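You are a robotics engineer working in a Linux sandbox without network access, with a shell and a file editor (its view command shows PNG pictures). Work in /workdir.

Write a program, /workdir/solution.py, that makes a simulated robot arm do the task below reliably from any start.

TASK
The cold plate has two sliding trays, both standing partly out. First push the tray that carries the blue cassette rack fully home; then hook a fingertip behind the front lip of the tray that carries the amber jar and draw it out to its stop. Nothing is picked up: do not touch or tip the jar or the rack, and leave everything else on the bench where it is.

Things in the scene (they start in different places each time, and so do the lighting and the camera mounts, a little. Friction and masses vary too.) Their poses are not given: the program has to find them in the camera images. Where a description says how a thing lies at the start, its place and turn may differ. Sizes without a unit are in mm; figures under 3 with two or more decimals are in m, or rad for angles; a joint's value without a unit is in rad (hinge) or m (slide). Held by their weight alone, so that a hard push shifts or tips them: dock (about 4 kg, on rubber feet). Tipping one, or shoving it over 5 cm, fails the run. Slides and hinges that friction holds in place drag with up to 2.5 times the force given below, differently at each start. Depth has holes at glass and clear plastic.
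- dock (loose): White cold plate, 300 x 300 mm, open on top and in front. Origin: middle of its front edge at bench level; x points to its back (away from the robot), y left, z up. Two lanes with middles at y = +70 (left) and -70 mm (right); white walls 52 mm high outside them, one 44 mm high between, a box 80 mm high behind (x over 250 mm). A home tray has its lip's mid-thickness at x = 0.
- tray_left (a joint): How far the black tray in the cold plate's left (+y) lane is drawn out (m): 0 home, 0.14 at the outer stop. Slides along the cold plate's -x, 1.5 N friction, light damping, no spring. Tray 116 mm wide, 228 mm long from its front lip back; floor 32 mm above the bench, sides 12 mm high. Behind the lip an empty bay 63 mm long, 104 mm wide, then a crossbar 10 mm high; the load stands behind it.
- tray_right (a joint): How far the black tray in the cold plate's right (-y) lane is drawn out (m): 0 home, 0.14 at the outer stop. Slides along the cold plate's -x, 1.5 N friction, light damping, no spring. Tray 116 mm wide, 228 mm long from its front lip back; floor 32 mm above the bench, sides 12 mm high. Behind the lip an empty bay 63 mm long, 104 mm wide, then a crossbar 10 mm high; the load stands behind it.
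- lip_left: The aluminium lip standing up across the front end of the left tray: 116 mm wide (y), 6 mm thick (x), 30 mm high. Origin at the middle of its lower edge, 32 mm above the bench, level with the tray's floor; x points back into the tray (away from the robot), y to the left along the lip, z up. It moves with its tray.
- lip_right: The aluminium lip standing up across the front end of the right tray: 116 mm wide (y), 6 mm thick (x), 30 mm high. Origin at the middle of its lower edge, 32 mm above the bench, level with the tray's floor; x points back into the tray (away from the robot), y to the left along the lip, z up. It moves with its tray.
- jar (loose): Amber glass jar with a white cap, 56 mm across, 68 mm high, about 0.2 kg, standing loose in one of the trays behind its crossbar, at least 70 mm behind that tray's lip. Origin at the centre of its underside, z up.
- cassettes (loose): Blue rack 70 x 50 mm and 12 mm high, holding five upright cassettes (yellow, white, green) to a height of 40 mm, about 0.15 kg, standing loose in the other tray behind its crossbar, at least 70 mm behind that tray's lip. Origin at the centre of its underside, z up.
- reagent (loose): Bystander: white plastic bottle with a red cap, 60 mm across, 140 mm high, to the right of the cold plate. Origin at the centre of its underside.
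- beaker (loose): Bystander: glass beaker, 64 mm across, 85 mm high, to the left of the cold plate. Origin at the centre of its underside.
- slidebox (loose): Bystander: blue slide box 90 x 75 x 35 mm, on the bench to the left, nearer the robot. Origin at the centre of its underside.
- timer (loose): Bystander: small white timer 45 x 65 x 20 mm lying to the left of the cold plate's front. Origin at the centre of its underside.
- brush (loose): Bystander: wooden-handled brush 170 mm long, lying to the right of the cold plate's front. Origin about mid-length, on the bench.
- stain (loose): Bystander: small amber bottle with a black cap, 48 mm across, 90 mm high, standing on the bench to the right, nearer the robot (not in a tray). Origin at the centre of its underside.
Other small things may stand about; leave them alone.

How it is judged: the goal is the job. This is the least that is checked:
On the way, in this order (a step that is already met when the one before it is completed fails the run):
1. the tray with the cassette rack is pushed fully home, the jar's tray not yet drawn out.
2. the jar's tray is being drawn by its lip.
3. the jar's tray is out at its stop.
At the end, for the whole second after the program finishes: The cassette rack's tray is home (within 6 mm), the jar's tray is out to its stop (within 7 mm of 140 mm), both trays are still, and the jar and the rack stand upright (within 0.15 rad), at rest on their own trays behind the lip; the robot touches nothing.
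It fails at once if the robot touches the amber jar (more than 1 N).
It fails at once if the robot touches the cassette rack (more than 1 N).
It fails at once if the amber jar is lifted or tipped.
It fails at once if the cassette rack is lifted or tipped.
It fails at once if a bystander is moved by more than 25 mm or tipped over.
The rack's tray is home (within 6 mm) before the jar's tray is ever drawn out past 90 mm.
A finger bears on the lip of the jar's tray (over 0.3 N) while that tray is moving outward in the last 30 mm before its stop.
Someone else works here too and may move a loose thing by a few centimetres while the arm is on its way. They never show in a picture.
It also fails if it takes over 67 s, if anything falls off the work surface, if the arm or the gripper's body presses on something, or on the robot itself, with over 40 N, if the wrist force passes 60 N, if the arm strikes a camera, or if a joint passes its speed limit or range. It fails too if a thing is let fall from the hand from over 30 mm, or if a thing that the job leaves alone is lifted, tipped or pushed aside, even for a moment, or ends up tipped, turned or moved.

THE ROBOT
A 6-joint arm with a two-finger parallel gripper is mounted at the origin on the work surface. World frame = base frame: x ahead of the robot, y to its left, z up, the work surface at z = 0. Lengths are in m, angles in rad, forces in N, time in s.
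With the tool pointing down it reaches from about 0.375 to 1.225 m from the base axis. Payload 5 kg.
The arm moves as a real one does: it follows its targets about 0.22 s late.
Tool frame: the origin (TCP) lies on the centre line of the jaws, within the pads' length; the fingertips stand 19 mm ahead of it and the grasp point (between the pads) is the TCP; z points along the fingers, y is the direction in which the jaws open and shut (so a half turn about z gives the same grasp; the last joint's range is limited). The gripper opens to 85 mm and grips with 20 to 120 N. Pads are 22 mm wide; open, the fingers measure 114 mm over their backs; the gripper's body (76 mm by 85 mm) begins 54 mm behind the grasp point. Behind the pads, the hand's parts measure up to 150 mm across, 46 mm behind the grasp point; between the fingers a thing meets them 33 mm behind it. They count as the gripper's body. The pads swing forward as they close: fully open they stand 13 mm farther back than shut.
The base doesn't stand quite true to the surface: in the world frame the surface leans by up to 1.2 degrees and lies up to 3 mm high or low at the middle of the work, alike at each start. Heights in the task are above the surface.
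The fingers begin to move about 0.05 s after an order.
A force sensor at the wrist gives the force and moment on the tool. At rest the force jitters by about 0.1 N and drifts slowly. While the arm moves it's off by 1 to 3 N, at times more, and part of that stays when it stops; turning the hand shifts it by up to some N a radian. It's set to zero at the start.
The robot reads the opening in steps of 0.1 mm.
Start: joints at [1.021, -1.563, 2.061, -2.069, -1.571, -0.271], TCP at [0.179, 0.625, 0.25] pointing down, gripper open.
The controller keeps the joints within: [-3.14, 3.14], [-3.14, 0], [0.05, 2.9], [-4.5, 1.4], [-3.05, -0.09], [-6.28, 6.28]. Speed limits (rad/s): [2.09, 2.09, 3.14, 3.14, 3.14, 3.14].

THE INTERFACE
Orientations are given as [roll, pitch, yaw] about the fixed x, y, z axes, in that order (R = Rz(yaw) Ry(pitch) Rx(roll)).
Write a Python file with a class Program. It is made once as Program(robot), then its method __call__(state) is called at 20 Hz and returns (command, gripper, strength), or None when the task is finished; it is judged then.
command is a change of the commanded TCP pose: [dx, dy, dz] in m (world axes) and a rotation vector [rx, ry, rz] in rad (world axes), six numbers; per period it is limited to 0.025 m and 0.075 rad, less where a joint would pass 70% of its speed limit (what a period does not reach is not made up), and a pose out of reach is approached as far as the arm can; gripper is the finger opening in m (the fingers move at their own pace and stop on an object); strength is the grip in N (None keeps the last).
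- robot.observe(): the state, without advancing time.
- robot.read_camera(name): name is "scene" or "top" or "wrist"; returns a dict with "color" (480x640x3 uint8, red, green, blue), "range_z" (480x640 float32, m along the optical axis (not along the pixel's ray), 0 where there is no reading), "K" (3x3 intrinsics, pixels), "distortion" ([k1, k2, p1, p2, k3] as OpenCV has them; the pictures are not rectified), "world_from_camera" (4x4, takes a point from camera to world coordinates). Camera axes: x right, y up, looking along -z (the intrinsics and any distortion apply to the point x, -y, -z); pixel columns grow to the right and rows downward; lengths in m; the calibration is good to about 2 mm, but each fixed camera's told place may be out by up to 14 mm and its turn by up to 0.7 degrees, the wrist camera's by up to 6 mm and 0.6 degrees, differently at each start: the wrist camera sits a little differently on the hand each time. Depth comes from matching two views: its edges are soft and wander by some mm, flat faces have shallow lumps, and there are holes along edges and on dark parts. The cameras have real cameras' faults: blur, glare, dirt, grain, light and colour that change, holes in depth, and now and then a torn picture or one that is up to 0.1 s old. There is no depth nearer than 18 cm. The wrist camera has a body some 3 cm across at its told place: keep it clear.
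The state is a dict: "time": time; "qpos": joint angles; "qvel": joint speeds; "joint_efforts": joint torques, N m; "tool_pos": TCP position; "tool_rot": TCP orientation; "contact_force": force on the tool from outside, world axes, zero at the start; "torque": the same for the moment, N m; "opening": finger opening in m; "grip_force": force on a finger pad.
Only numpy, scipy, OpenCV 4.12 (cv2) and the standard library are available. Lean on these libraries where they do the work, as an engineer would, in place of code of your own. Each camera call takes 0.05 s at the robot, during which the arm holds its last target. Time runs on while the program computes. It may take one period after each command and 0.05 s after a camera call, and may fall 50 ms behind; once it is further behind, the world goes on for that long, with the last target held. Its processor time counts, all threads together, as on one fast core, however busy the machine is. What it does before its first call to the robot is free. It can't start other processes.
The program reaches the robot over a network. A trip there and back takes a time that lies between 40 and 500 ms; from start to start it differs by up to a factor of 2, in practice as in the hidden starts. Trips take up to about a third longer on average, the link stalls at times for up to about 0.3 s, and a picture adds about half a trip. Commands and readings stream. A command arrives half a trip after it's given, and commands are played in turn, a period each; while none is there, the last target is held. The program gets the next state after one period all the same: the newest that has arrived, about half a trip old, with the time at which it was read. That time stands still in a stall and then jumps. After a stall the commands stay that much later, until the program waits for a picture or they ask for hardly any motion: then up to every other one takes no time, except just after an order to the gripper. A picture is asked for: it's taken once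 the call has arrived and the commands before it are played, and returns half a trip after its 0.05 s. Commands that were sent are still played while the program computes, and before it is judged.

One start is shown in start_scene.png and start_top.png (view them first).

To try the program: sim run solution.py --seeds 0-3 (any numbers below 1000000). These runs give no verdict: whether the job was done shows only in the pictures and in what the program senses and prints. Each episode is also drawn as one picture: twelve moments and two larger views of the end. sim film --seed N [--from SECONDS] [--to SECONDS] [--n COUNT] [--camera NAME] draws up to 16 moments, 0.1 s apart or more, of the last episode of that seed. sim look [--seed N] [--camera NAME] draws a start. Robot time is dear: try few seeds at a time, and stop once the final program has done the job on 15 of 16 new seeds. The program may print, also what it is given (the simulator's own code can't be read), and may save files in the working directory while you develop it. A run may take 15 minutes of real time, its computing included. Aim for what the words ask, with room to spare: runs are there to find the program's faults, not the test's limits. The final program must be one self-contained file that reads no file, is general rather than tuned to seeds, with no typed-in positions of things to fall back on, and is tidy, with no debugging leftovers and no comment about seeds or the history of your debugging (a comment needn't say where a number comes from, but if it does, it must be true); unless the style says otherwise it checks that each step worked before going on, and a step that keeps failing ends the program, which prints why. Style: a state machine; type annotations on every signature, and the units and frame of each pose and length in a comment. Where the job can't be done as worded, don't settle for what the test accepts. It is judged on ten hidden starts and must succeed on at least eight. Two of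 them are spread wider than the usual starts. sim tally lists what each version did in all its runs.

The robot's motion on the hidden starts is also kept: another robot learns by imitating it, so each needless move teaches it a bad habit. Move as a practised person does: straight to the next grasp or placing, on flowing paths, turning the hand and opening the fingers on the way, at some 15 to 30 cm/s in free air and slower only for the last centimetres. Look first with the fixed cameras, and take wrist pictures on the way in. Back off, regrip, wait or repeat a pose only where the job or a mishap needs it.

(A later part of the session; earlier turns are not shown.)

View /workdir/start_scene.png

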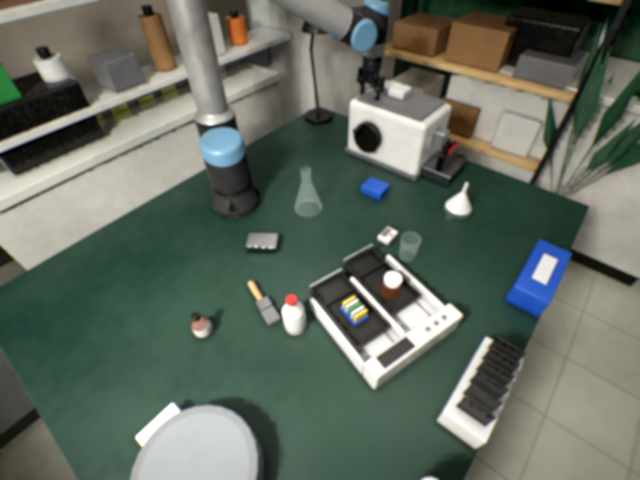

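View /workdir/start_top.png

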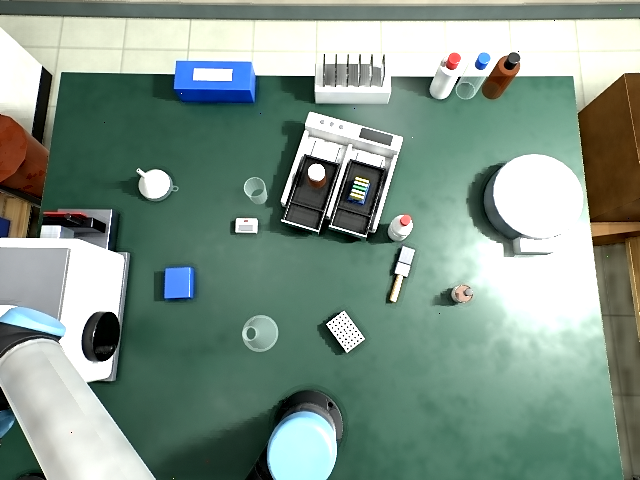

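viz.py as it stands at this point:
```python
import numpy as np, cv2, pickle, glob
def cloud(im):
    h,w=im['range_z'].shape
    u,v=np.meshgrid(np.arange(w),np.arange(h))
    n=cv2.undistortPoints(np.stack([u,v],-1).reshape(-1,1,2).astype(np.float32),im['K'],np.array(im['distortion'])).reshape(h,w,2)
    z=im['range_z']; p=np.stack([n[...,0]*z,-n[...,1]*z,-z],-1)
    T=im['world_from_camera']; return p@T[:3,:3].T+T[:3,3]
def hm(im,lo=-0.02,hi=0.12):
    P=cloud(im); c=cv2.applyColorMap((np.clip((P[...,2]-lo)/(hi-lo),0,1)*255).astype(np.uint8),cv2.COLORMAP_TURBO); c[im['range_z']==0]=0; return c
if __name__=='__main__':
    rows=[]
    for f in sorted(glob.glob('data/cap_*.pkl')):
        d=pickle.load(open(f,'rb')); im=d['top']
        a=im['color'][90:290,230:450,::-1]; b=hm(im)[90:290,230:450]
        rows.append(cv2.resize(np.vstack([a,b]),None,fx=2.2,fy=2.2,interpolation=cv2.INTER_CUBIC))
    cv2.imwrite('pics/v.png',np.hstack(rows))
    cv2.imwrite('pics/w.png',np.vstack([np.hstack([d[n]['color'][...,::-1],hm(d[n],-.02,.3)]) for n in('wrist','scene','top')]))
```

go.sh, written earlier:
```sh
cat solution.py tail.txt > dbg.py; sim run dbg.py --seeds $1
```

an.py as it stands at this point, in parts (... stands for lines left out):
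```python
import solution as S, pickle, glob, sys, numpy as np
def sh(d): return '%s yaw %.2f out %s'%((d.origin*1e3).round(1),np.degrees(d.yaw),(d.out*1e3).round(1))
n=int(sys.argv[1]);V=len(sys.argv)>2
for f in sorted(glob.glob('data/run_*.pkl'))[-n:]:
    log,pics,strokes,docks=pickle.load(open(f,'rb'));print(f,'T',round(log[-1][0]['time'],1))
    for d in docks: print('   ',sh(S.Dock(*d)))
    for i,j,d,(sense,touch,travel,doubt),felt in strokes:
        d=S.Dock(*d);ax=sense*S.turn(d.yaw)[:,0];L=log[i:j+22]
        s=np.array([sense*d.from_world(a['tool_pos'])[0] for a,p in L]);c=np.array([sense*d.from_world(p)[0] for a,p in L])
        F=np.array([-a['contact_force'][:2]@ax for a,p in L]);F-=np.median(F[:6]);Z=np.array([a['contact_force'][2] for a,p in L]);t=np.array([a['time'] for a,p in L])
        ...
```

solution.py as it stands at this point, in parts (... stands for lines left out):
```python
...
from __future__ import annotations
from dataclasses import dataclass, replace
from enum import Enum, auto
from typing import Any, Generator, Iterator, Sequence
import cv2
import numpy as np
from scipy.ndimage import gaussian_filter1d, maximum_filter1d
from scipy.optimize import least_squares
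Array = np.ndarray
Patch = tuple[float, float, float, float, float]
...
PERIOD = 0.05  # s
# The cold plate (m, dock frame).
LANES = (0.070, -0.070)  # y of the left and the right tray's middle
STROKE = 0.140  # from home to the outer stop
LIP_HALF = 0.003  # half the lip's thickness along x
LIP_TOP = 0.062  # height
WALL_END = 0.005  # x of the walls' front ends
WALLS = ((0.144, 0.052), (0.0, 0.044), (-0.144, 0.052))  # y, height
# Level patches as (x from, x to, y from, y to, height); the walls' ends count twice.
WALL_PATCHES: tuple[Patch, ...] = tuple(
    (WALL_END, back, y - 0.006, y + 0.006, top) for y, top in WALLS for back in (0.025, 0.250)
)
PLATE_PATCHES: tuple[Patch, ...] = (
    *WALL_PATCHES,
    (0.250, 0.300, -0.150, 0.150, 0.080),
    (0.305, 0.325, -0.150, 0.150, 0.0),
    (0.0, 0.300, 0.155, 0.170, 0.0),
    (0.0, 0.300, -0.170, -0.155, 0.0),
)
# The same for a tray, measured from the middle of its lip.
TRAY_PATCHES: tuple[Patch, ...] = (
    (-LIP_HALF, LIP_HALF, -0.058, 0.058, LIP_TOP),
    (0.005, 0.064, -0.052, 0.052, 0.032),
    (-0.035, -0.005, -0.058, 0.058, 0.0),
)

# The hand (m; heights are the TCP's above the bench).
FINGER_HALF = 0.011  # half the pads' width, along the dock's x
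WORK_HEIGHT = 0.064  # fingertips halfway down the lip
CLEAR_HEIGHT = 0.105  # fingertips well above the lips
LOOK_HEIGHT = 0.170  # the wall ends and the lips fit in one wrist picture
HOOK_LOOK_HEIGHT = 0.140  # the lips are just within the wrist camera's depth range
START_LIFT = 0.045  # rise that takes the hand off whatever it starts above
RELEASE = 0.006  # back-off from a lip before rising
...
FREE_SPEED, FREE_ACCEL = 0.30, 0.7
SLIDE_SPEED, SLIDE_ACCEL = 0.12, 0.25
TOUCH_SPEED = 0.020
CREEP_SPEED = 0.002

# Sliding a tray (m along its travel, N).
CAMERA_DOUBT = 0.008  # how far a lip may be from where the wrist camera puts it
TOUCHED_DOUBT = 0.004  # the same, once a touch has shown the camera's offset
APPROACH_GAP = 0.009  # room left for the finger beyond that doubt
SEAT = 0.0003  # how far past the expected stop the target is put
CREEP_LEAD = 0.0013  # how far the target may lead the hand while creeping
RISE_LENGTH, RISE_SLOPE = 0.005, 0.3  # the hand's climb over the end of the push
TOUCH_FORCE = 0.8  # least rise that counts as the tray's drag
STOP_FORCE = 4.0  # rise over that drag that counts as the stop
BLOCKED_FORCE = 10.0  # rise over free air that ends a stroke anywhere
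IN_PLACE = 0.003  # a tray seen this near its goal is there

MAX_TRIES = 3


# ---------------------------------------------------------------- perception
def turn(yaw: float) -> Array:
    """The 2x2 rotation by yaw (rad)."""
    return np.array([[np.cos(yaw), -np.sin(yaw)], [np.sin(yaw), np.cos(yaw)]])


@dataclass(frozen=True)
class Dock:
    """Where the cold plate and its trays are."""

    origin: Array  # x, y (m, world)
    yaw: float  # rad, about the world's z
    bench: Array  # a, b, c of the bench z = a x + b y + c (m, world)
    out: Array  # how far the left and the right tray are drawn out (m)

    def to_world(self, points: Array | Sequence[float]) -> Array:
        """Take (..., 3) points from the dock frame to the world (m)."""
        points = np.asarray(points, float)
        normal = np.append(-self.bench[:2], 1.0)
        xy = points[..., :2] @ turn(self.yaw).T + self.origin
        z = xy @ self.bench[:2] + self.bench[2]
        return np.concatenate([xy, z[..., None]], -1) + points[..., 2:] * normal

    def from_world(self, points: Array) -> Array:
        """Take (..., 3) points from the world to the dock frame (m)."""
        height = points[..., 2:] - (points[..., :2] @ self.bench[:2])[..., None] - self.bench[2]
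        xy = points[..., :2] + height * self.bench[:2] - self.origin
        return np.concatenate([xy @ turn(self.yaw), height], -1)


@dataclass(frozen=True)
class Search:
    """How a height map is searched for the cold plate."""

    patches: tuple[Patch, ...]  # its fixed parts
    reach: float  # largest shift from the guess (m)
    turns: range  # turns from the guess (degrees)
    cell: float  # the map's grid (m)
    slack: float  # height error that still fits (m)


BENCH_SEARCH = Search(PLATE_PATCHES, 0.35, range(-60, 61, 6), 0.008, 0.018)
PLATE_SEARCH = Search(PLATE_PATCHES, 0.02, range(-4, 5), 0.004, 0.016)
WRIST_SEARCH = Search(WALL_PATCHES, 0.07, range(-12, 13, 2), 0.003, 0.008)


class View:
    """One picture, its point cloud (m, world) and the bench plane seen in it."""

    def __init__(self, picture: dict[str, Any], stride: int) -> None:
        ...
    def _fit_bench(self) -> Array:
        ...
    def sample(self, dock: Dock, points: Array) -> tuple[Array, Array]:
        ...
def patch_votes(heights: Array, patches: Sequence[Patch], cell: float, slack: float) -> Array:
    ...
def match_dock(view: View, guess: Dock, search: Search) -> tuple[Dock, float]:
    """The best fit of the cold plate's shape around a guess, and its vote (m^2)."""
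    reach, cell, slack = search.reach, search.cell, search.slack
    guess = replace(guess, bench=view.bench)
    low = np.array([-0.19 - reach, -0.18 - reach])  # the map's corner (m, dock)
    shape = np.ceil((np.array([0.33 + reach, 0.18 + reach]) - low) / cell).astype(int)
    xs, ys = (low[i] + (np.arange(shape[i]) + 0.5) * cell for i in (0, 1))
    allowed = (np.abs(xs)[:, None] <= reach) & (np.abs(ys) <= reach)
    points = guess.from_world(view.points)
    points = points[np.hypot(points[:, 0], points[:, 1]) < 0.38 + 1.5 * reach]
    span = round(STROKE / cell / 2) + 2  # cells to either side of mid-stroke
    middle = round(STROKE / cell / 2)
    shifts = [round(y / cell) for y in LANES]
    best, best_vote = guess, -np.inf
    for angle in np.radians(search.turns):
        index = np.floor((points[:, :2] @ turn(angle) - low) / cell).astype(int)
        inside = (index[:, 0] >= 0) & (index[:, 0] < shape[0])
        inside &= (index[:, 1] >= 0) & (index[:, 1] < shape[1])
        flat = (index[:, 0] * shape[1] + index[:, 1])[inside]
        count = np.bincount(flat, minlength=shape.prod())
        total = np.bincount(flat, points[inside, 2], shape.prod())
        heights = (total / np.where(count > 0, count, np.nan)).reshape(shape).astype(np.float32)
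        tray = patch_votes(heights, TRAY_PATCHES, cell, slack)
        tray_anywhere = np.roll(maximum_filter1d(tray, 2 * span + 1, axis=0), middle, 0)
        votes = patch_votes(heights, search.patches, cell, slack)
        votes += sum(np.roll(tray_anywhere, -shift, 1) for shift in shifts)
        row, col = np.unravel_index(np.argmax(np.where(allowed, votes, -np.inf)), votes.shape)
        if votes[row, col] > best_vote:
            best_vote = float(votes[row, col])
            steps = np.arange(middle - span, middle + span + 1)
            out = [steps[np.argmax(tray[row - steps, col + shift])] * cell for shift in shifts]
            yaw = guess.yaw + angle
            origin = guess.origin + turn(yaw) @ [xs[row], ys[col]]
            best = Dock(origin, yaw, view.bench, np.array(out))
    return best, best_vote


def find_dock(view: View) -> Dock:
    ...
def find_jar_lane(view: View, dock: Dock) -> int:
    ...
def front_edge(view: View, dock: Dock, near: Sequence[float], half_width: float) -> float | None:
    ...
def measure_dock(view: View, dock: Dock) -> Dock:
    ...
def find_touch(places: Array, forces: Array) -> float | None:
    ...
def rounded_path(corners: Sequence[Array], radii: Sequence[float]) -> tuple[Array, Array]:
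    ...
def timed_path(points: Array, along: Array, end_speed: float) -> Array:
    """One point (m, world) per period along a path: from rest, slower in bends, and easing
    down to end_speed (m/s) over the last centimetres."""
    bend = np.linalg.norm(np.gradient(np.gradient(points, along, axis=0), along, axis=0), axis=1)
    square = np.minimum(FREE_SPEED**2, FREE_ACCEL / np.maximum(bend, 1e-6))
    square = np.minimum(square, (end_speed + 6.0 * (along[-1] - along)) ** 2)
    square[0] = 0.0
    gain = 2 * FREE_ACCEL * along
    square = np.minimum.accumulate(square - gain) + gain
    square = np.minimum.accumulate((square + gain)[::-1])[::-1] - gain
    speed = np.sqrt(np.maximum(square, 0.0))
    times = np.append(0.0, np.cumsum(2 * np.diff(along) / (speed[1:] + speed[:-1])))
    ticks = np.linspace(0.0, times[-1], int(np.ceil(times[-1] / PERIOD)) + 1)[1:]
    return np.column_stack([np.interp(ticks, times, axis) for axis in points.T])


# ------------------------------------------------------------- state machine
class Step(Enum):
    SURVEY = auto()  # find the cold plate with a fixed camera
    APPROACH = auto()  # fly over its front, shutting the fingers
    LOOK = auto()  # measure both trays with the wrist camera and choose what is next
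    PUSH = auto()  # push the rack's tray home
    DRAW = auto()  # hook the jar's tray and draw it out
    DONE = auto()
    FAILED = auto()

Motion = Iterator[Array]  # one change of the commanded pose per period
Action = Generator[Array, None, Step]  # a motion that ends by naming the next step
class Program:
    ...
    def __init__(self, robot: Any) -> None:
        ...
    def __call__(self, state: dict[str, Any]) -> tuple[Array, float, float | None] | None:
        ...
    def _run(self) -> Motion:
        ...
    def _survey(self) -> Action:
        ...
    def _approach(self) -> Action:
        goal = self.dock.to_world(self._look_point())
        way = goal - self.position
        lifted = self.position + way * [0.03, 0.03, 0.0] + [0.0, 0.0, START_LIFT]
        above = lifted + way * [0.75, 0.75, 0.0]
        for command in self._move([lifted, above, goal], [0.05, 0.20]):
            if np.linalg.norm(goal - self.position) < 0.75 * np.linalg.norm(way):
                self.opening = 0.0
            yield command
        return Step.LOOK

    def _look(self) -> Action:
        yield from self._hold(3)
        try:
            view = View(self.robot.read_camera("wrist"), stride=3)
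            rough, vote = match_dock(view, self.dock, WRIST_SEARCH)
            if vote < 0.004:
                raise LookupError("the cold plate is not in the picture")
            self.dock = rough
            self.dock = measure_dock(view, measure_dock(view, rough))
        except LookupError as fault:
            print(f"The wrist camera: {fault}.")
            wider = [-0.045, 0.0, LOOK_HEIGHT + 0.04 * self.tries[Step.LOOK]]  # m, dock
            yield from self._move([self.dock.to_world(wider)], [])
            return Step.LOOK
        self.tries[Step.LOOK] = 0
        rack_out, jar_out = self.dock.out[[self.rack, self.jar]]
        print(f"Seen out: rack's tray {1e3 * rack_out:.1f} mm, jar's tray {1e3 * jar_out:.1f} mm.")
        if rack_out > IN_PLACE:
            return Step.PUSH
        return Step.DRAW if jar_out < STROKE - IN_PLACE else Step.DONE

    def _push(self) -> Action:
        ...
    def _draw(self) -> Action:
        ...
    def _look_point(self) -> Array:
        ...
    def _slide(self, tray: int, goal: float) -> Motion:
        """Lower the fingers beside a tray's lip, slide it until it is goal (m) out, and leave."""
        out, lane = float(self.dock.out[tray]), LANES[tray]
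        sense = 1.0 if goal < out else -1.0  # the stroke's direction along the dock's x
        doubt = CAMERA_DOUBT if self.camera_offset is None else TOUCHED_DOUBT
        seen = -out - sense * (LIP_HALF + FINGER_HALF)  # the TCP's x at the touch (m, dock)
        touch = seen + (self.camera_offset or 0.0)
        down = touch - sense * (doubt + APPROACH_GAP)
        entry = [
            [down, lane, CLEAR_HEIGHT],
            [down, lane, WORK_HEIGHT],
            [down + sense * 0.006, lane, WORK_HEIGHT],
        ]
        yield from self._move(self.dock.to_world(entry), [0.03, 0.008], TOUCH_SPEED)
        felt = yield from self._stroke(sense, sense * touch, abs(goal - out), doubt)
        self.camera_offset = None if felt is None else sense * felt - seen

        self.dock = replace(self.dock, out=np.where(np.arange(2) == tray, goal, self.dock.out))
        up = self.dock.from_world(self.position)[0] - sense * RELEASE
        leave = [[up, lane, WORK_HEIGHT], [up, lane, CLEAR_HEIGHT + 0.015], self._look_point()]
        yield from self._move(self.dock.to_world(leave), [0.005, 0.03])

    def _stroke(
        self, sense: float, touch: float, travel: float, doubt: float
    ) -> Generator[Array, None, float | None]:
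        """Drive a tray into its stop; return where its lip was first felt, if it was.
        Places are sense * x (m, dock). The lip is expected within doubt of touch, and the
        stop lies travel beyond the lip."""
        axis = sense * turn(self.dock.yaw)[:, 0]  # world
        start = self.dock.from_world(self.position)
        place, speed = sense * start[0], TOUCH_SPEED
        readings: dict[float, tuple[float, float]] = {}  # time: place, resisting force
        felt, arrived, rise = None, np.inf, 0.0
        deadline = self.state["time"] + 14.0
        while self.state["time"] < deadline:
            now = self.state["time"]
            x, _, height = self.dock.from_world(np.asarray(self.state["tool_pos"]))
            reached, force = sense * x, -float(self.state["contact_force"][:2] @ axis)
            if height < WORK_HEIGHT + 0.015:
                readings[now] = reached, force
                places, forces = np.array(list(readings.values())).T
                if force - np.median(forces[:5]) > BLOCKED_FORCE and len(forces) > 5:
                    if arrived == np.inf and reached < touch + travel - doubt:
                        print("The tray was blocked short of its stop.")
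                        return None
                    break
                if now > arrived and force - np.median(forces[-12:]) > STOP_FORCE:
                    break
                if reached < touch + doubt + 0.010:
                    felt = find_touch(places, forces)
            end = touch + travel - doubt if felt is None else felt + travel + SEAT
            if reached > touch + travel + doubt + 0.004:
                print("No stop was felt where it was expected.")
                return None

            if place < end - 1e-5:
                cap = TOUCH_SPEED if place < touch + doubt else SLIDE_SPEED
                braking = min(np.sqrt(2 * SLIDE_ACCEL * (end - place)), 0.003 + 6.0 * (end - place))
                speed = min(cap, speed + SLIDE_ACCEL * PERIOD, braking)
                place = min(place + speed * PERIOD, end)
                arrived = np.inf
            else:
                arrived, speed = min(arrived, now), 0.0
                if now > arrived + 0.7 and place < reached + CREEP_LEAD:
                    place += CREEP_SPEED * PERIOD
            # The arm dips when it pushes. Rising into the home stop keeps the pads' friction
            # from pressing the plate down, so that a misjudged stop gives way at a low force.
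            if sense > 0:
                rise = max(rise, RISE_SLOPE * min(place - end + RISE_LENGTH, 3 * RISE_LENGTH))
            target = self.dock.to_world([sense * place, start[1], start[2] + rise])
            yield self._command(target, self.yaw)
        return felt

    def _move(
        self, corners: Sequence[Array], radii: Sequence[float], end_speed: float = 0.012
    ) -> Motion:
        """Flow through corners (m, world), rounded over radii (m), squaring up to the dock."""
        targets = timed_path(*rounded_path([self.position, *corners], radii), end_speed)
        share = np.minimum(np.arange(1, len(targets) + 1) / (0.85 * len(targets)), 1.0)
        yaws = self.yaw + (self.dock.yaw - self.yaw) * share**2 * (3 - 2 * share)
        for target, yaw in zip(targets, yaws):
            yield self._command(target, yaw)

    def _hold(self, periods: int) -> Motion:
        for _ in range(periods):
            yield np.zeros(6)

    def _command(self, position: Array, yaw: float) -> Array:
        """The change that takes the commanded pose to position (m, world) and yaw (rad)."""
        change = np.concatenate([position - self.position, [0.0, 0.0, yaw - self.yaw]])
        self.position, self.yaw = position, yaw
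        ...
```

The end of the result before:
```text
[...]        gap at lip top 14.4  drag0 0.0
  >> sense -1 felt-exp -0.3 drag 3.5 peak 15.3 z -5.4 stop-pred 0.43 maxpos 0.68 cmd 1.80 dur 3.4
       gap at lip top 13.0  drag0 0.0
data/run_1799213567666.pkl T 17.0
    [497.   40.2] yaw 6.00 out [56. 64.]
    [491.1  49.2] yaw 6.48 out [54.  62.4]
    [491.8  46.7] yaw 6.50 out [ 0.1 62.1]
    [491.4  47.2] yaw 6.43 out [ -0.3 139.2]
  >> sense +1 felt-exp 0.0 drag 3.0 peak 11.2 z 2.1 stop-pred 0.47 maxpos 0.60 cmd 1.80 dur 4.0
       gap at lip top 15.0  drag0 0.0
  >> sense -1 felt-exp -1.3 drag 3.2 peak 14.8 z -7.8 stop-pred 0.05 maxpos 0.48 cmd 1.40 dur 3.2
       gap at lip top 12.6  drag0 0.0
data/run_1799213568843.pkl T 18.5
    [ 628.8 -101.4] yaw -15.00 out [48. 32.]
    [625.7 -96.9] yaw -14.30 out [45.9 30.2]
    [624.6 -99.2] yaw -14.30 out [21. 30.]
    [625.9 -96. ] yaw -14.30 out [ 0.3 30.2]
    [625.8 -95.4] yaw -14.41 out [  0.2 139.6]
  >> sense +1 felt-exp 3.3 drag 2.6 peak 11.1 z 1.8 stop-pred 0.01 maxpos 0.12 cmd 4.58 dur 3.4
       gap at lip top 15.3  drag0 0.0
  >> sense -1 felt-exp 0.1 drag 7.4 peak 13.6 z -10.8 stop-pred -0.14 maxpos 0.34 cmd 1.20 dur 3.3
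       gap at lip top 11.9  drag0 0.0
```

```bash
cd /workdir; cat > t6.py <<'E'
from viz import *
log,pics,_,_=pickle.load(open('data/run_1799213568843.pkl','rb'))
cv2.imwrite('pics/v.png',np.vstack([np.hstack([pics[i][1]['color'][...,::-1] for i in (1,2,4)]),np.hstack([hm(pics[i][1],-.01,.09) for i in (1,2,4)])]))
E
python3 t6.py
```

View /workdir/pics/v.png

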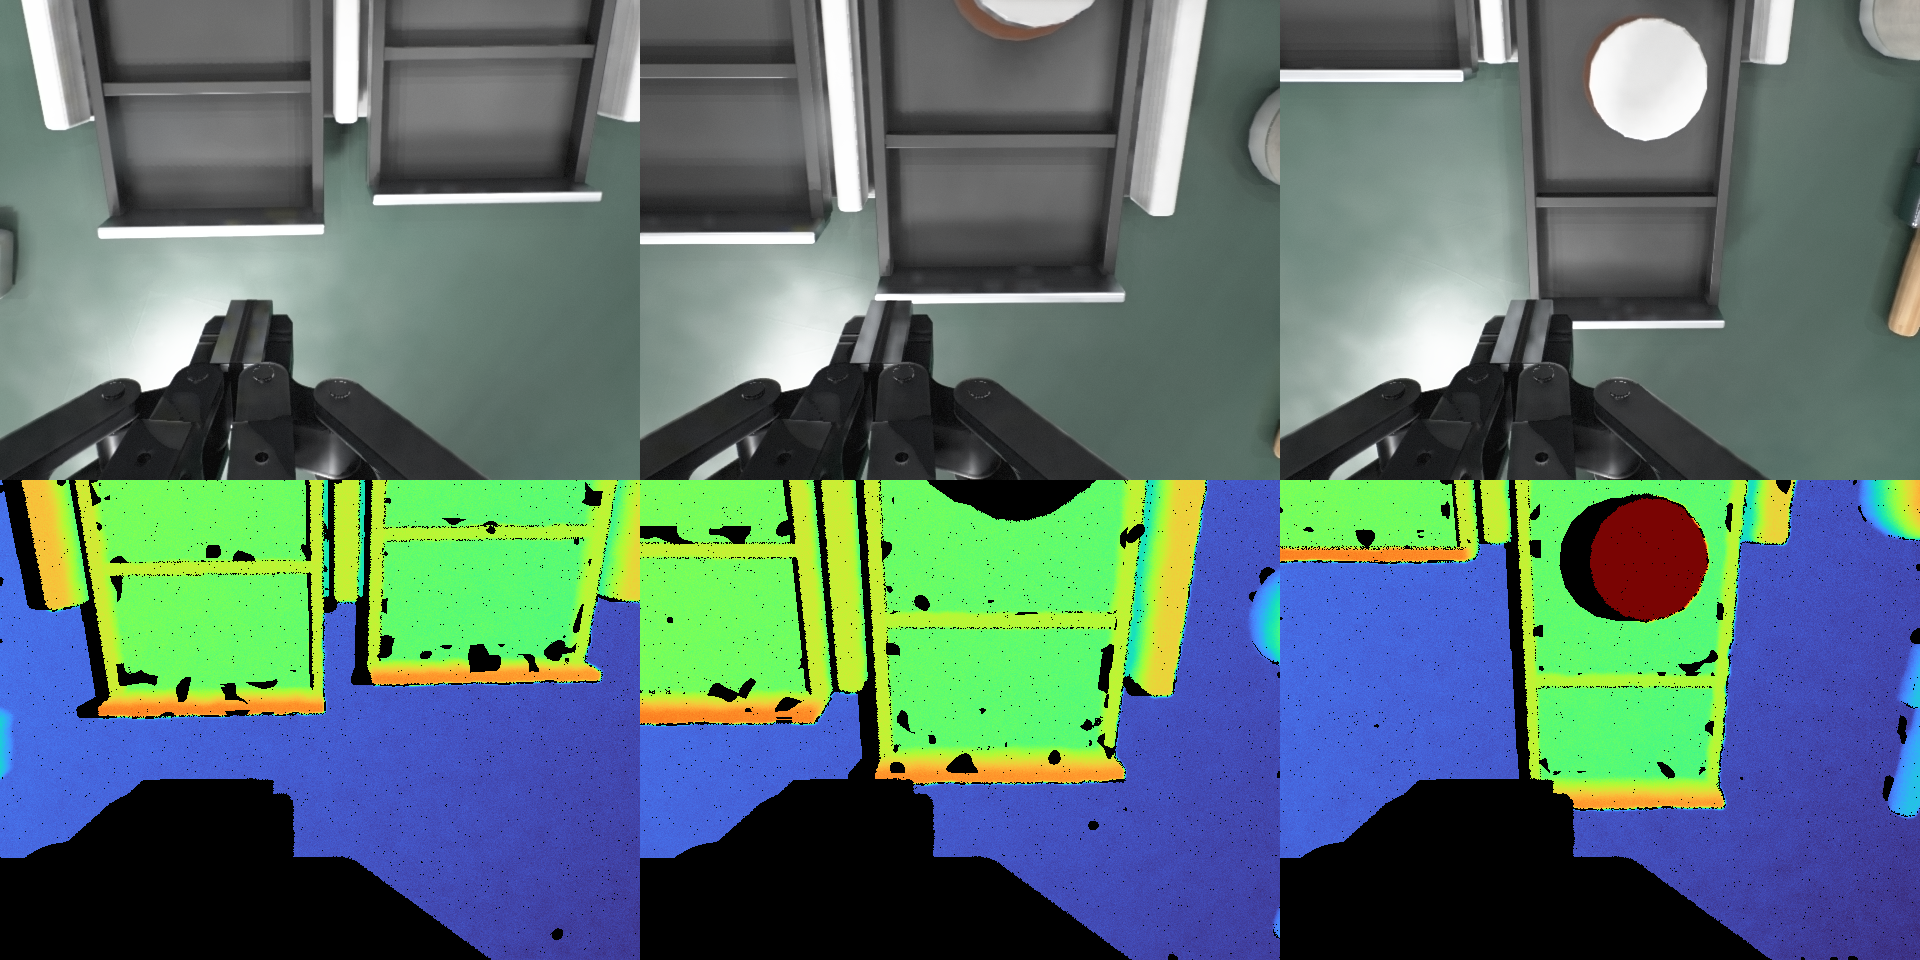

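```bash
cd /workdir; python3 - <<'E'
s=open('solution.py').read()
a=s.index("# Level patches as");b=s.index("# The hand (m;")
s=s[:a]+'''# Level patches as (x from, x to, y from, y to, height); a tray's are from its lip's middle.
# One that is listed twice counts twice.
WALL_PATCHES: tuple[Patch, ...] = tuple(
    (WALL_END, back, y - 0.006, y + 0.006, top) for y, top in WALLS for back in (0.025, 0.250)
)
PLATE_PATCHES: tuple[Patch, ...] = (
    *WALL_PATCHES,
    (0.250, 0.300, -0.150, 0.150, 0.080),  # the box behind
    (0.305, 0.325, -0.150, 0.150, 0.0),  # the bench around
    (0.0, 0.300, 0.155, 0.170, 0.0),
    (0.0, 0.300, -0.170, -0.155, 0.0),
)
LIP_PATCH: Patch = (-LIP_HALF, LIP_HALF, -0.058, 0.058, LIP_TOP)
BAY_PATCH: Patch = (0.005, 0.064, -0.052, 0.052, 0.032)
FAR_TRAY_PATCHES = (LIP_PATCH, BAY_PATCH, (-0.035, -0.005, -0.058, 0.058, 0.0))
# The wrist camera resolves the lip, but the lip hides the bench in front of it.
NEAR_TRAY_PATCHES = (LIP_PATCH, LIP_PATCH, BAY_PATCH)

'''+s[b:]
s=s.replace("    patches: tuple[Patch, ...]  # its fixed parts\n","    plate: tuple[Patch, ...]  # its fixed parts\n    tray: tuple[Patch, ...]  # its sliding parts\n")
s=s.replace("Search(PLATE_PATCHES,","Search(PLATE_PATCHES, FAR_TRAY_PATCHES,").replace("Search(WALL_PATCHES,","Search(WALL_PATCHES, NEAR_TRAY_PATCHES,")
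s=s.replace("heights, TRAY_PATCHES,","heights, search.tray,").replace("search.patches","search.plate").replace("SEAT = 0.0003","SEAT = 0.0011").replace("CREEP_LEAD = 0.0013","CREEP_LEAD = 0.0014")
open('solution.py','w').write(s)
E
cat > t7.py <<'E'
import solution as S, pickle, glob, numpy as np, sys
from dataclasses import replace
rng=np.random.default_rng(0);bad=n=0;votes=[];mx=[];nm=[]
fe=S.front_edge
for f in sorted(glob.glob('data/run_*.pkl')):
    log,pics,strokes,docks=pickle.load(open(f,'rb'))
    for i,(name,im,_) in enumerate(pics):
        if name!='wrist': continue
        d=S.Dock(*docks[i]);v=S.View(im,3);res=[]
        for k in range(5):
            g=replace(d,origin=d.origin+rng.uniform(-.045,.045,2),yaw=d.yaw+rng.uniform(-.15,.15));n+=1
            r,vote=S.match_dock(v,g,S.WRIST_SEARCH);votes.append(vote)
            try:
                m=S.measure_dock(v,S.measure_dock(v,r));res.append(np.r_[m.origin,m.out]);mx.append(np.abs(np.r_[r.origin-m.origin,r.out-m.out]).max())
            except LookupError as e: bad+=1;print(f,i,e,r.origin-d.origin,r.out,d.out)
        p=np.ptp(res,axis=0)*1e3
        if p[2:].max()>.6 or p[:2].max()>4: print(f,i,p.round(1))
print(bad,n,min(votes),np.percentile(mx,[50,95,100]))
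E
OPENBLAS_NUM_THREADS=1 python3 t7.py
```

```text
data/run_1799213566738.pkl 3 [0.3 2.3 0.9 0.4]
0 185 0.009401164017617702 [0.00443575 0.00620476 0.00909045]
```

```bash
cd /workdir; cat > t8.py <<'E'
import pickle,glob,numpy as np
for f in sorted(glob.glob('data/run_*.pkl')):
    log,*_=pickle.load(open(f,'rb'));P=np.array([a['tool_pos'] for a,p in log]);Q=np.array([a['qpos'] for a,p in log]);r=np.hypot(*P[:,:2].T);k=r.argmin();print(r.min().round(3),P[k].round(3),Q[k].round(2),Q[:,2].max().round(2))
log,*_=pickle.load(open('data/run_1799213567666.pkl','rb'))
P=np.array([a['tool_pos'] for a,p in log]);t=np.array([a['time'] for a,p in log]);T=np.arange(0,t[-1],.2)
X=np.array([np.interp(T,t,P[:,i]) for i in range(3)]).T;print((np.linalg.norm(np.diff(X,axis=0),axis=1)/.2*100).round(0).astype(int))
E
python3 t8.py; sim film --seed 8 --from 12 --to 18 --n 8
```

```text
0.397 [0.388 0.082 0.07 ] [-0.25 -1.78  2.66 -2.45 -1.57 -0.19] 2.66
0.473 [ 0.464 -0.095  0.07 ] [-0.58 -1.62  2.53 -2.49 -1.57 -0.72] 2.53
0.395 [ 0.38  -0.105  0.068] [-0.73 -1.78  2.67 -2.46 -1.57 -0.61] 2.67
0.393 [ 0.379 -0.105  0.068] [-0.73 -1.78  2.67 -2.46 -1.57 -0.61] 2.67
0.445 [0.393 0.208 0.291] [ 0.08 -2.    2.31 -1.89 -1.57 -0.31] 2.53
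0.467 [0.406 0.231 0.293] [ 0.14 -1.95  2.28 -1.9  -1.57 -0.07] 2.44
0.47 [0.45  0.136 0.073] [-0.09 -1.63  2.54 -2.48 -1.57 -0.36] 2.54
0.516 [0.416 0.306 0.282] [ 0.29 -1.84  2.23 -1.97 -1.57  0.09] 2.44
0.461 [0.45  0.099 0.069] [-0.17 -1.64  2.55 -2.49 -1.57  0.02] 2.55
0.426 [ 0.422 -0.057  0.067] [-0.56 -1.71  2.62 -2.48 -1.57 -0.74] 2.62
0.377 [ 0.375 -0.037  0.068] [-0.58 -1.83  2.69 -2.44 -1.57 -0.69] 2.69
0.478 [0.407 0.251 0.295] [ 0.18 -1.93  2.27 -1.91 -1.57 -0.1 ] 2.48
[ 0  0  0  0  0  1  7 15 22 28 30 30 26 12 24 29 30 30 18  9  9  9  3  0
  1  8 19 21 13  4  2  2  2  2  2  6  9  6  2  1  0  0  0  0  0  0  0  0
  0  0  3 12 13 18 16  4  4  4  0  0  3 12 17 10  3  2  2  2  6 10 11  6
  2  1  0  0  0  0  0  0  1  7 17 21]
picture: /workdir/pics/part_0_8.png
```

View /workdir/pics/part_0_8.png

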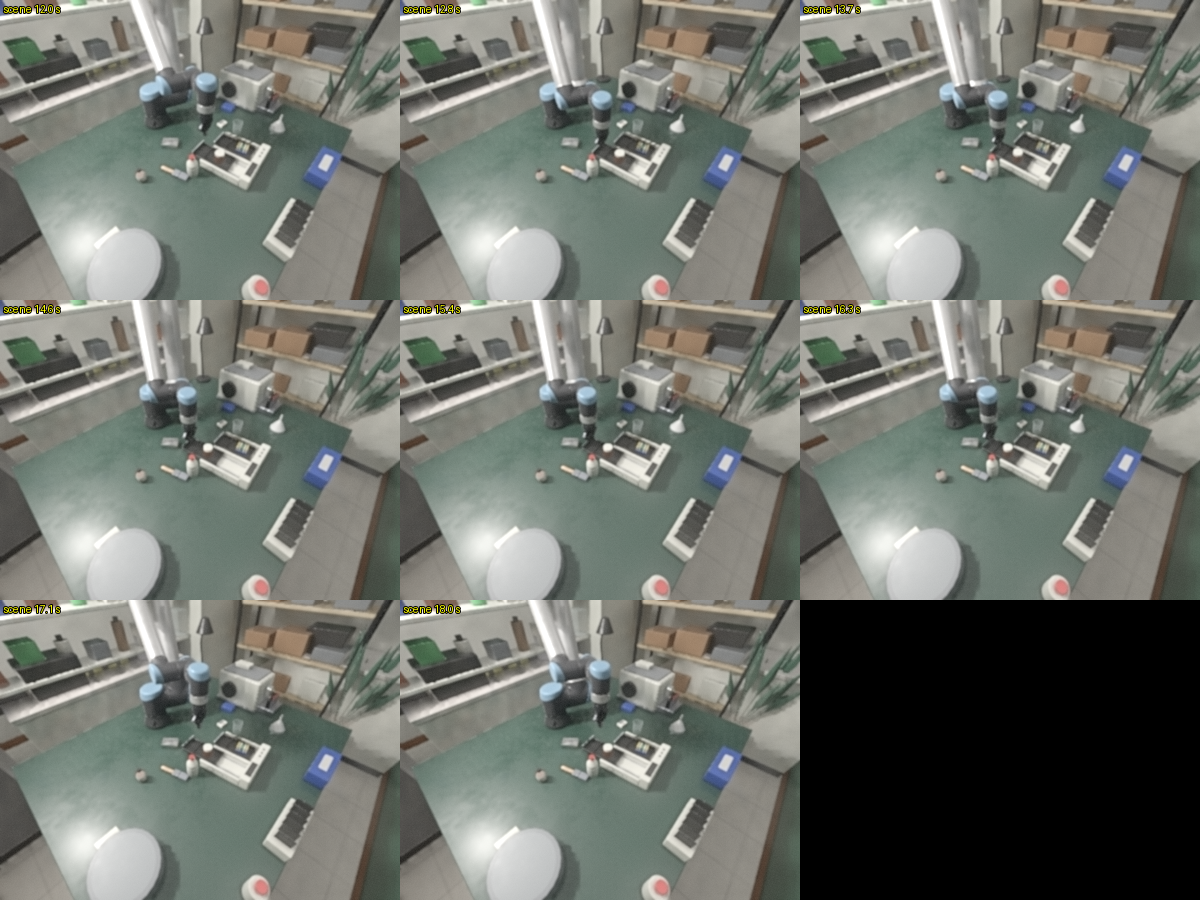

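```bash
cd /workdir; python3 - <<'E'
s=open('solution.py').read()
s=s.replace("    FAILED = auto()\n","").replace("MAX_TRIES = 3","MAX_TRIES = 4  # of any one step")
s=s.replace('''        above = lifted + way * [0.75, 0.75, 0.0]
''','''        above = lifted + way * [0.75, 0.75, 0.0]
        above[:2] *= max(1.0, np.hypot(*goal[:2]) / np.hypot(*above[:2]))  # bow around the base
''')
s=s.replace('''        goal = self.dock.to_world(self._look_point())
        way''','''        goal = self.dock.to_world(self._look_point())  # m, world, as are the corners below
        way''')
s=s.replace('''            wider = [-0.045, 0.0, LOOK_HEIGHT + 0.04 * self.tries[Step.LOOK]]  # m, dock
            yield from self._move([self.dock.to_world(wider)], [])
''','''            if 1 < self.tries[Step.LOOK] < MAX_TRIES:  # not just one bad picture: see more
                wider = [-0.045, 0.0, LOOK_HEIGHT + 0.03 * self.tries[Step.LOOK]]  # m, dock
                yield from self._move([self.dock.to_world(wider)], [])
''')
a=s.index("    def _stroke(");b=s.index("    def _move(")
s=s[:a]+'''    def _stroke(
        self, sense: float, touch: float, travel: float, doubt: float
    ) -> Generator[Array, None, float | None]:
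        """Drive a tray into its stop; return where its lip was first felt, if both were felt.
        Places are sense * x (m, dock). The lip is expected within doubt (m) of the place
        touch, and the stop lies travel (m) beyond the lip."""
        axis = sense * turn(self.dock.yaw)[:, 0]  # the stroke's direction (world x, y)
        x, lane, level = self.dock.from_world(self.position)  # m, dock
        place, rise, speed = sense * x, 0.0, TOUCH_SPEED  # commanded (m, m, m/s)
        readings: dict[float, tuple[float, float]] = {}  # time (s): place, resisting force (N)
        felt: float | None = None
        arrived = np.inf  # when the target got to the expected stop (s)
        deadline = self.state["time"] + STROKE_TIME
        while self.state["time"] < deadline:
            now = self.state["time"]
            x, _, height = self.dock.from_world(np.asarray(self.state["tool_pos"]))  # m, dock
            reached, force = sense * x, -float(self.state["contact_force"][:2] @ axis)
            if reached > touch + travel + doubt + OVERRUN:
                break
            if height < level + 0.015:
                readings[now] = reached, force
                places, forces = np.array(list(readings.values())).T
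                if reached < touch + doubt + 0.010:
                    felt = find_touch(places, forces)
                due = now > arrived and (felt is not None or reached > touch + doubt)
                if due and force - np.median(forces[-12:]) > STOP_FORCE:
                    return felt
                if len(forces) > 5 and force - np.median(forces[:5]) > BLOCKED_FORCE:
                    if reached > touch + travel - doubt:
                        return felt
                    print("The tray is blocked short of its stop.")
                    return None

            # Until the lip is felt, the target halts at the nearest place the stop may be.
            end = touch + travel - doubt if felt is None else felt + travel + SEAT
            if place < end:
                cap = TOUCH_SPEED if place < touch + doubt else SLIDE_SPEED
                braking = min(np.sqrt(2 * SLIDE_ACCEL * (end - place)), 0.005 + 7.0 * (end - place))
                speed = min(cap, speed + SLIDE_ACCEL * PERIOD, braking)
                place, arrived = min(place + speed * PERIOD, end), np.inf
            else:
                speed, arrived = 0.0, min(arrived, now)
                if now > arrived + CATCH_UP and place < reached + CREEP_LEAD:
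                    place += CREEP_SPEED * PERIOD
            # The arm dips when it pushes. Rising into the home stop keeps the pads' friction
            # from pressing the plate down, so that a misjudged stop gives way at a low force.
            if sense > 0:
                rise = max(rise, RISE_SLOPE * min(place - end + RISE_LENGTH, 3 * RISE_LENGTH))
            yield self._command(self.dock.to_world([sense * place, lane, level + rise]), self.yaw)
        print("No stop was felt where it was expected.")
        return None

'''+s[b:]
s=s.replace("TOUCH_FORCE = 0.8","OVERRUN = 0.004  # how far beyond that doubt the stop is still sought\nTOUCH_FORCE = 0.8",1)
s=s.replace("OVERRUN = 0.004  # how far beyond that doubt the stop is still sought","OVERRUN = 0.004  # how far beyond the camera's doubt the stop is still sought")
s=s.replace("MAX_TRIES = 4","CATCH_UP = 0.6  # s until the readings show the hand at a target it was given\nSTROKE_TIME = 14.0  # s that a stroke may take at most\nMAX_TRIES = 4",1)
s=s.replace("        entry = [\n","        entry = [  # m, dock\n").replace("down = touch - sense * (doubt + APPROACH_GAP)","down = touch - sense * (doubt + APPROACH_GAP)  # x where the fingers come down (m, dock)")
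s=s.replace("[0] - sense * RELEASE\n","[0] - sense * RELEASE  # x of the way up (m, dock)\n")
s=s.replace("    def _hold(self, periods: int) -> Motion:\n",'    def _hold(self, periods: int) -> Motion:\n        """Keep the target for some periods, which lets the lagging arm come to rest."""\n')
open('solution.py','w').write(s)
E
awk 'length>100' solution.py; bash go.sh 100-107 | grep -v -e drawn -e printed -e data/; python3 an.py 8 | grep -v gap
```

```text
seed 100: ran (15.02 s, 0.18 s of it while the program computed)
  peaks (forces smoothed over 0.04 s; joint_speed as a share of its limit): {'wrist_N': 15.64, 'joint_speed': 0.28}
    Seen out: rack's tray 64.3 mm, jar's tray 48.7 mm.
    Seen out: rack's tray 0.1 mm, jar's tray 48.8 mm.
    Seen out: rack's tray -0.2 mm, jar's tray 139.4 mm.
    Done: the rack's tray is home and the jar's tray is out at its stop.
seed 101: ran (16.01 s, 0.17 s of it while the program computed)
  peaks (forces smoothed over 0.04 s; joint_speed as a share of its limit): {'wrist_N': 14.64, 'joint_speed': 0.28}
    Seen out: rack's tray 29.2 mm, jar's tray 54.3 mm.
    Seen out: rack's tray 0.1 mm, jar's tray 54.7 mm.
    Seen out: rack's tray -0.8 mm, jar's tray 139.6 mm.
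    Done: the rack's tray is home and the jar's tray is out at its stop.
seed 102: ran (16.34 s, 0.19 s of it while the program computed)
  peaks (forces smoothed over 0.04 s; joint_speed as a share of its limit): {'wrist_N': 16.62, 'joint_speed': 0.3}
    Seen out: rack's tray 52.4 mm, jar's tray 43.4 mm.
    Seen out: rack's tray 0.3 mm, jar's tray 43.4 mm.
    Seen out: rack's tray 0.1 mm, jar's tray 139.0 mm.
    Done: the rack's tray is home and the jar's tray is out at its stop.
seed 103: ran (16.38 s, 0.17 s of it while the program computed)
  peaks (forces smoothed over 0.04 s; joint_speed as a share of its limit): {'wrist_N': 14.37, 'joint_speed': 0.31}
    Seen out: rack's tray 29.3 mm, jar's tray 59.7 mm.
    Seen out: rack's tray 0.4 mm, jar's tray 59.8 mm.
    Seen out: rack's tray -0.4 mm, jar's tray 139.6 mm.
    Done: the rack's tray is home and the jar's tray is out at its stop.
seed 104: ran (17.5 s, 0.17 s of it while the program computed)
  peaks (forces smoothed over 0.04 s; joint_speed as a share of its limit): {'wrist_N': 15.11, 'joint_speed': 0.28}
    Seen out: rack's tray 54.8 mm, jar's tray 39.7 mm.
    Seen out: rack's tray 0.4 mm, jar's tray 40.4 mm.
    Seen out: rack's tray -0.3 mm, jar's tray 139.6 mm.
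    Done: the rack's tray is home and the jar's tray is out at its stop.
seed 105: ran (15.95 s, 0.21 s of it while the program computed)
  peaks (forces smoothed over 0.04 s; joint_speed as a share of its limit): {'wrist_N': 21.85, 'joint_speed': 0.28}
    Seen out: rack's tray 41.3 mm, jar's tray 33.5 mm.
    Seen out: rack's tray 0.5 mm, jar's tray 33.3 mm.
    Seen out: rack's tray -0.2 mm, jar's tray 139.5 mm.
    Done: the rack's tray is home and the jar's tray is out at its stop.
seed 106: ran (18.1 s, 0.2 s of it while the program computed)
  peaks (forces smoothed over 0.04 s; joint_speed as a share of its limit): {'wrist_N': 17.06, 'joint_speed': 0.32}
    Seen out: rack's tray 57.0 mm, jar's tray 53.0 mm.
    Seen out: rack's tray -0.2 mm, jar's tray 53.6 mm.
    Seen out: rack's tray -0.4 mm, jar's tray 139.4 mm.
    Done: the rack's tray is home and the jar's tray is out at its stop.
seed 107: ran (16.79 s, 0.19 s of it while the program computed)
  peaks (forces smoothed over 0.04 s; joint_speed as a share of its limit): {'wrist_N': 13.59, 'joint_speed': 0.28}
    Seen out: rack's tray 28.1 mm, jar's tray 44.5 mm.
    Seen out: rack's tray 0.2 mm, jar's tray 45.4 mm.
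    The wrist camera: the lips and the wall ends do not all show.
    Seen out: rack's tray -0.3 mm, jar's tray 140.1 mm.
    Done: the rack's tray is home and the jar's tray is out at its stop.
8 run
data/run_1799213680765.pkl T 13.3
    [532.7 118. ] yaw -18.00 out [68. 52.]
    [533.  140.5] yaw -19.02 out [64.3 48.7]
    [532.4 138.1] yaw -18.91 out [ 0.1 48.8]
    [532.  138.7] yaw -19.03 out [ -0.2 139.4]
  >> sense +1 felt-exp 3.0 drag 3.9 peak 14.9 z 5.0 stop-pred -0.43 maxpos -0.32 cmd 1.10 dur 2.3
  >> sense -1 felt-exp 0.1 drag 3.7 peak 12.3 z -7.7 stop-pred -0.19 maxpos 0.13 cmd 1.10 dur 2.2
data/run_1799213681885.pkl T 14.0
    [555.3 161. ] yaw -16.00 out [60. 32.]
    [546.1 161. ] yaw -15.77 out [54.3 29.2]
    [546.6 161.4] yaw -15.86 out [54.7  0.1]
    [545.7 162.2] yaw -15.95 out [139.6  -0.8]
  >> sense +1 felt-exp 2.3 drag 3.0 peak 9.0 z 1.9 stop-pred 0.18 maxpos 0.23 cmd 1.30 dur 2.4
  >> sense -1 felt-exp 0.6 drag 4.4 peak 11.3 z -9.2 stop-pred -0.01 maxpos 0.45 cmd 1.10 dur 2.2
data/run_1799213681976.pkl T 14.4
    [527.8  55.7] yaw 14.00 out [64. 32.]
    [521.8  30. ] yaw 14.00 out [59.7 29.3]
    [521.6  30.4] yaw 14.02 out [59.8  0.4]
    [521.5  27.8] yaw 13.97 out [139.6  -0.4]
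  >> sense +1 felt-exp 2.7 drag 3.5 peak 14.2 z 3.9 stop-pred 0.06 maxpos 0.16 cmd 1.10 dur 2.2
  >> sense -1 felt-exp 0.6 drag 3.6 peak 11.7 z -9.0 stop-pred 0.52 maxpos 0.60 cmd 1.50 dur 2.5
data/run_1799213682404.pkl T 14.6
    [534.6 -28.1] yaw -8.00 out [60. 48.]
    [520.3 -37.7] yaw -8.30 out [52.4 43.4]
    [520.3 -40.2] yaw -8.26 out [ 0.3 43.4]
    [520.2 -36.7] yaw -8.35 out [1.00e-01 1.39e+02]
  >> sense +1 felt-exp -3.5 drag 4.6 peak 15.0 z 7.6 stop-pred 0.66 maxpos 0.79 cmd 2.10 dur 3.0
  >> sense -1 felt-exp -0.3 drag 1.7 peak 11.6 z -6.8 stop-pred 0.02 maxpos 0.34 cmd 1.10 dur 2.2
data/run_1799213695843.pkl T 15.6
    [593.1  94.1] yaw -15.00 out [44. 56.]
    [600.3  83.3] yaw -15.22 out [39.7 54.8]
    [601.6  86.6] yaw -15.30 out [40.4  0.4]
    [600.4  84.4] yaw -15.28 out [139.6  -0.3]
  >> sense +1 felt-exp 2.3 drag 6.3 peak 12.7 z 4.0 stop-pred 0.29 maxpos 0.38 cmd 1.70 dur 3.1
  >> sense -1 felt-exp 0.3 drag 2.1 peak 13.0 z -7.9 stop-pred 0.71 maxpos 1.00 cmd 2.20 dur 3.1
data/run_1799213696362.pkl T 14.0
    [558.1 112.1] yaw -1.00 out [44. 36.]
    [541.9  88.3] yaw 0.41 out [41.3 33.5]
    [542.1  85.8] yaw 0.40 out [ 0.5 33.3]
    [541.5  86.3] yaw 0.41 out [ -0.2 139.5]
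  >> sense +1 felt-exp -0.8 drag 2.1 peak 19.7 z 13.5 stop-pred -1.00 maxpos -0.31 cmd 5.28 dur 2.1
  >> sense -1 felt-exp 1.2 drag 2.2 peak 10.8 z -5.5 stop-pred 0.42 maxpos 0.51 cmd 1.50 dur 2.8
data/run_1799213697185.pkl T 15.1
    [617.2 -35.6] yaw 9.00 out [48. 32.]
    [614.9 -23.3] yaw 9.48 out [44.5 28.1]
    [614.5 -19.8] yaw 9.35 out [45.4  0.2]
    [614.3 -22.4] yaw 7.35 out [144.   0.]
    [614.3 -21.9] yaw 9.43 out [140.1  -0.3]
  >> sense +1 felt-exp -0.7 drag 1.6 peak 8.0 z 1.3 stop-pred 0.29 maxpos 0.37 cmd 1.10 dur 2.0
  >> sense -1 felt-exp -0.6 drag 4.2 peak 11.3 z -6.4 stop-pred 0.74 maxpos 1.20 cmd 2.20 dur 3.0
data/run_1799213697228.pkl T 16.1
    [ 552.5 -157.6] yaw -17.00 out [60. 64.]
    [ 547.4 -149.3] yaw -16.38 out [53. 57.]
    [ 547.1 -148.7] yaw -16.55 out [53.6 -0.2]
    [ 546.9 -148.1] yaw -16.46 out [139.4  -0.4]
  >> sense +1 felt-exp -0.8 drag 3.7 peak 13.9 z 4.9 stop-pred -0.12 maxpos 0.04 cmd 1.10 dur 2.4
  >> sense -1 felt-exp 0.5 drag 2.6 peak 13.9 z -9.5 stop-pred -57.85 maxpos 1.13 cmd 2.30 dur 3.2
```

```bash
cd /workdir; cat > t6.py <<'E'
from viz import *
import solution as S
log,pics,_,docks=pickle.load(open('data/run_1799213697185.pkl','rb'))
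cv2.imwrite('pics/v.png',np.vstack([np.hstack([pics[i][1]['color'][...,::-1] for i in (3,4)]),np.hstack([hm(pics[i][1],-.01,.09) for i in (3,4)])]))
fe=S.front_edge
def f(v,d,n,w):
    r=fe(v,d,n,w);print(np.round(np.array(n)*1e3),None if r is None else round(r*1e3,1));return r
S.front_edge=f
v=S.View(pics[3][1],3);S.measure_dock(v,S.measure_dock(v,S.Dock(*docks[3])))
E
python3 t6.py; python3 an.py 1 v | tail -85 | head -50
```

View /workdir/pics/v.png

```text
[  5. 144.  52.] -0.2
[ 5.  0. 44.] 5.0
[   5. -144.   52.] 9.9
[-147.   22.   62.] None
[-147.   38.   62.] None
[-147.   54.   62.] None
[-147.   70.   62.] None
[-147.   86.   62.] None
[-147.  102.   62.] None
[-147.  118.   62.] None
[  -3. -118.   62.] 1.5
[  -3. -102.   62.] 0.9
[ -3. -86.  62.] 0.3
[ -3. -70.  62.] -0.2
[ -3. -54.  62.] -0.8
[ -3. -38.  62.] -1.5
[ -3. -22.  62.] -2.2
      11.53 -5.00 -13.41 0.3 0.8
      11.57 -4.00 -13.36 0.4 -0.2
      11.62 -3.00 -13.34 -0.5 -0.8
      11.68 -2.00 -13.23 -0.3 0.4
      11.71 -1.00 -13.08 -0.2 -0.5
      11.77 -0.00 -12.44 0.4 -1.2
      11.83 1.00 -11.27 -0.3 0.2
      11.88 2.00 -10.39 -0.4 -0.2
      11.93 3.00 -9.12 -0.5 -0.2
      11.98 4.00 -8.03 -0.6 0.0
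      12.03 5.00 -7.02 -1.1 -0.4
      12.08 6.62 -6.00 -0.8 -0.2
      12.12 8.87 -5.32 -0.4 0.4
      12.16 11.75 -4.45 -0.1 0.2
      12.16 15.25 -4.45 -0.1 0.2
      12.28 19.37 -1.96 -0.5 -0.1
      12.33 24.12 -0.93 -0.5 0.3
      12.38 29.50 0.04 -0.2 -0.2
      12.43 35.50 1.00 2.6 -1.5
      12.48 41.50 1.79 3.0 -2.7
      12.53 47.50 2.54 2.8 -2.7
      12.57 53.50 3.15 3.2 -2.6
      12.63 59.50 4.26 3.1 -3.3
      12.68 65.47 5.61 3.5 -3.0
      12.72 70.78 7.06 3.8 -2.7
      12.78 75.42 9.72 3.6 -3.5
      12.82 79.39 12.17 3.5 -3.9
      12.88 82.66 16.11 4.0 -4.3
      12.93 84.79 19.43 4.4 -4.3
      12.98 86.17 24.83 4.6 -4.3
      13.03 87.07 29.07 6.1 -4.9
      13.08 87.65 35.37 4.5 -4.4
      13.12 88.02 40.06 4.8 -4.5
      13.16 88.02 43.86 4.1 -2.8
      13.23 88.02 52.57 4.3 -3.0
      13.28 88.02 58.29 3.9 -1.9
      13.32 88.02 62.79 3.1 -2.1
      13.38 88.02 68.67 2.3 -2.0
      13.43 88.02 72.39 1.8 -0.4
      13.47 88.02 76.23 2.6 -0.3
      13.53 88.02 79.82 3.2 0.8
      13.58 88.02 82.07 2.5 1.3
      13.62 88.02 83.31 2.1 1.1
      13.68 88.02 85.15 2.1 1.6
      13.73 88.02 85.99 2.4 2.0
      13.76 88.02 86.29 3.0 1.9
      13.83 88.12 86.89 3.0 1.8
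      13.88 88.22 87.08 2.7 1.5
      13.93 88.32 87.26 2.6 2.0
      13.98 88.42 87.35 2.6 1.8
Traceback (most recent call last):
  File "/workdir/t6.py", line 9, in <module>
    v=S.View(pics[3][1],3);S.measure_dock(v,S.measure_dock(v,S.Dock(*docks[3])))
                                            ~~~~~~~~~~~~~~^^^^^^^^^^^^^^^^^^^^^
  File "/workdir/solution.py", line 301, in measure_dock
    raise LookupError("the lips and the wall ends do not all show")
LookupError: the lips and the wall ends do not all show
```

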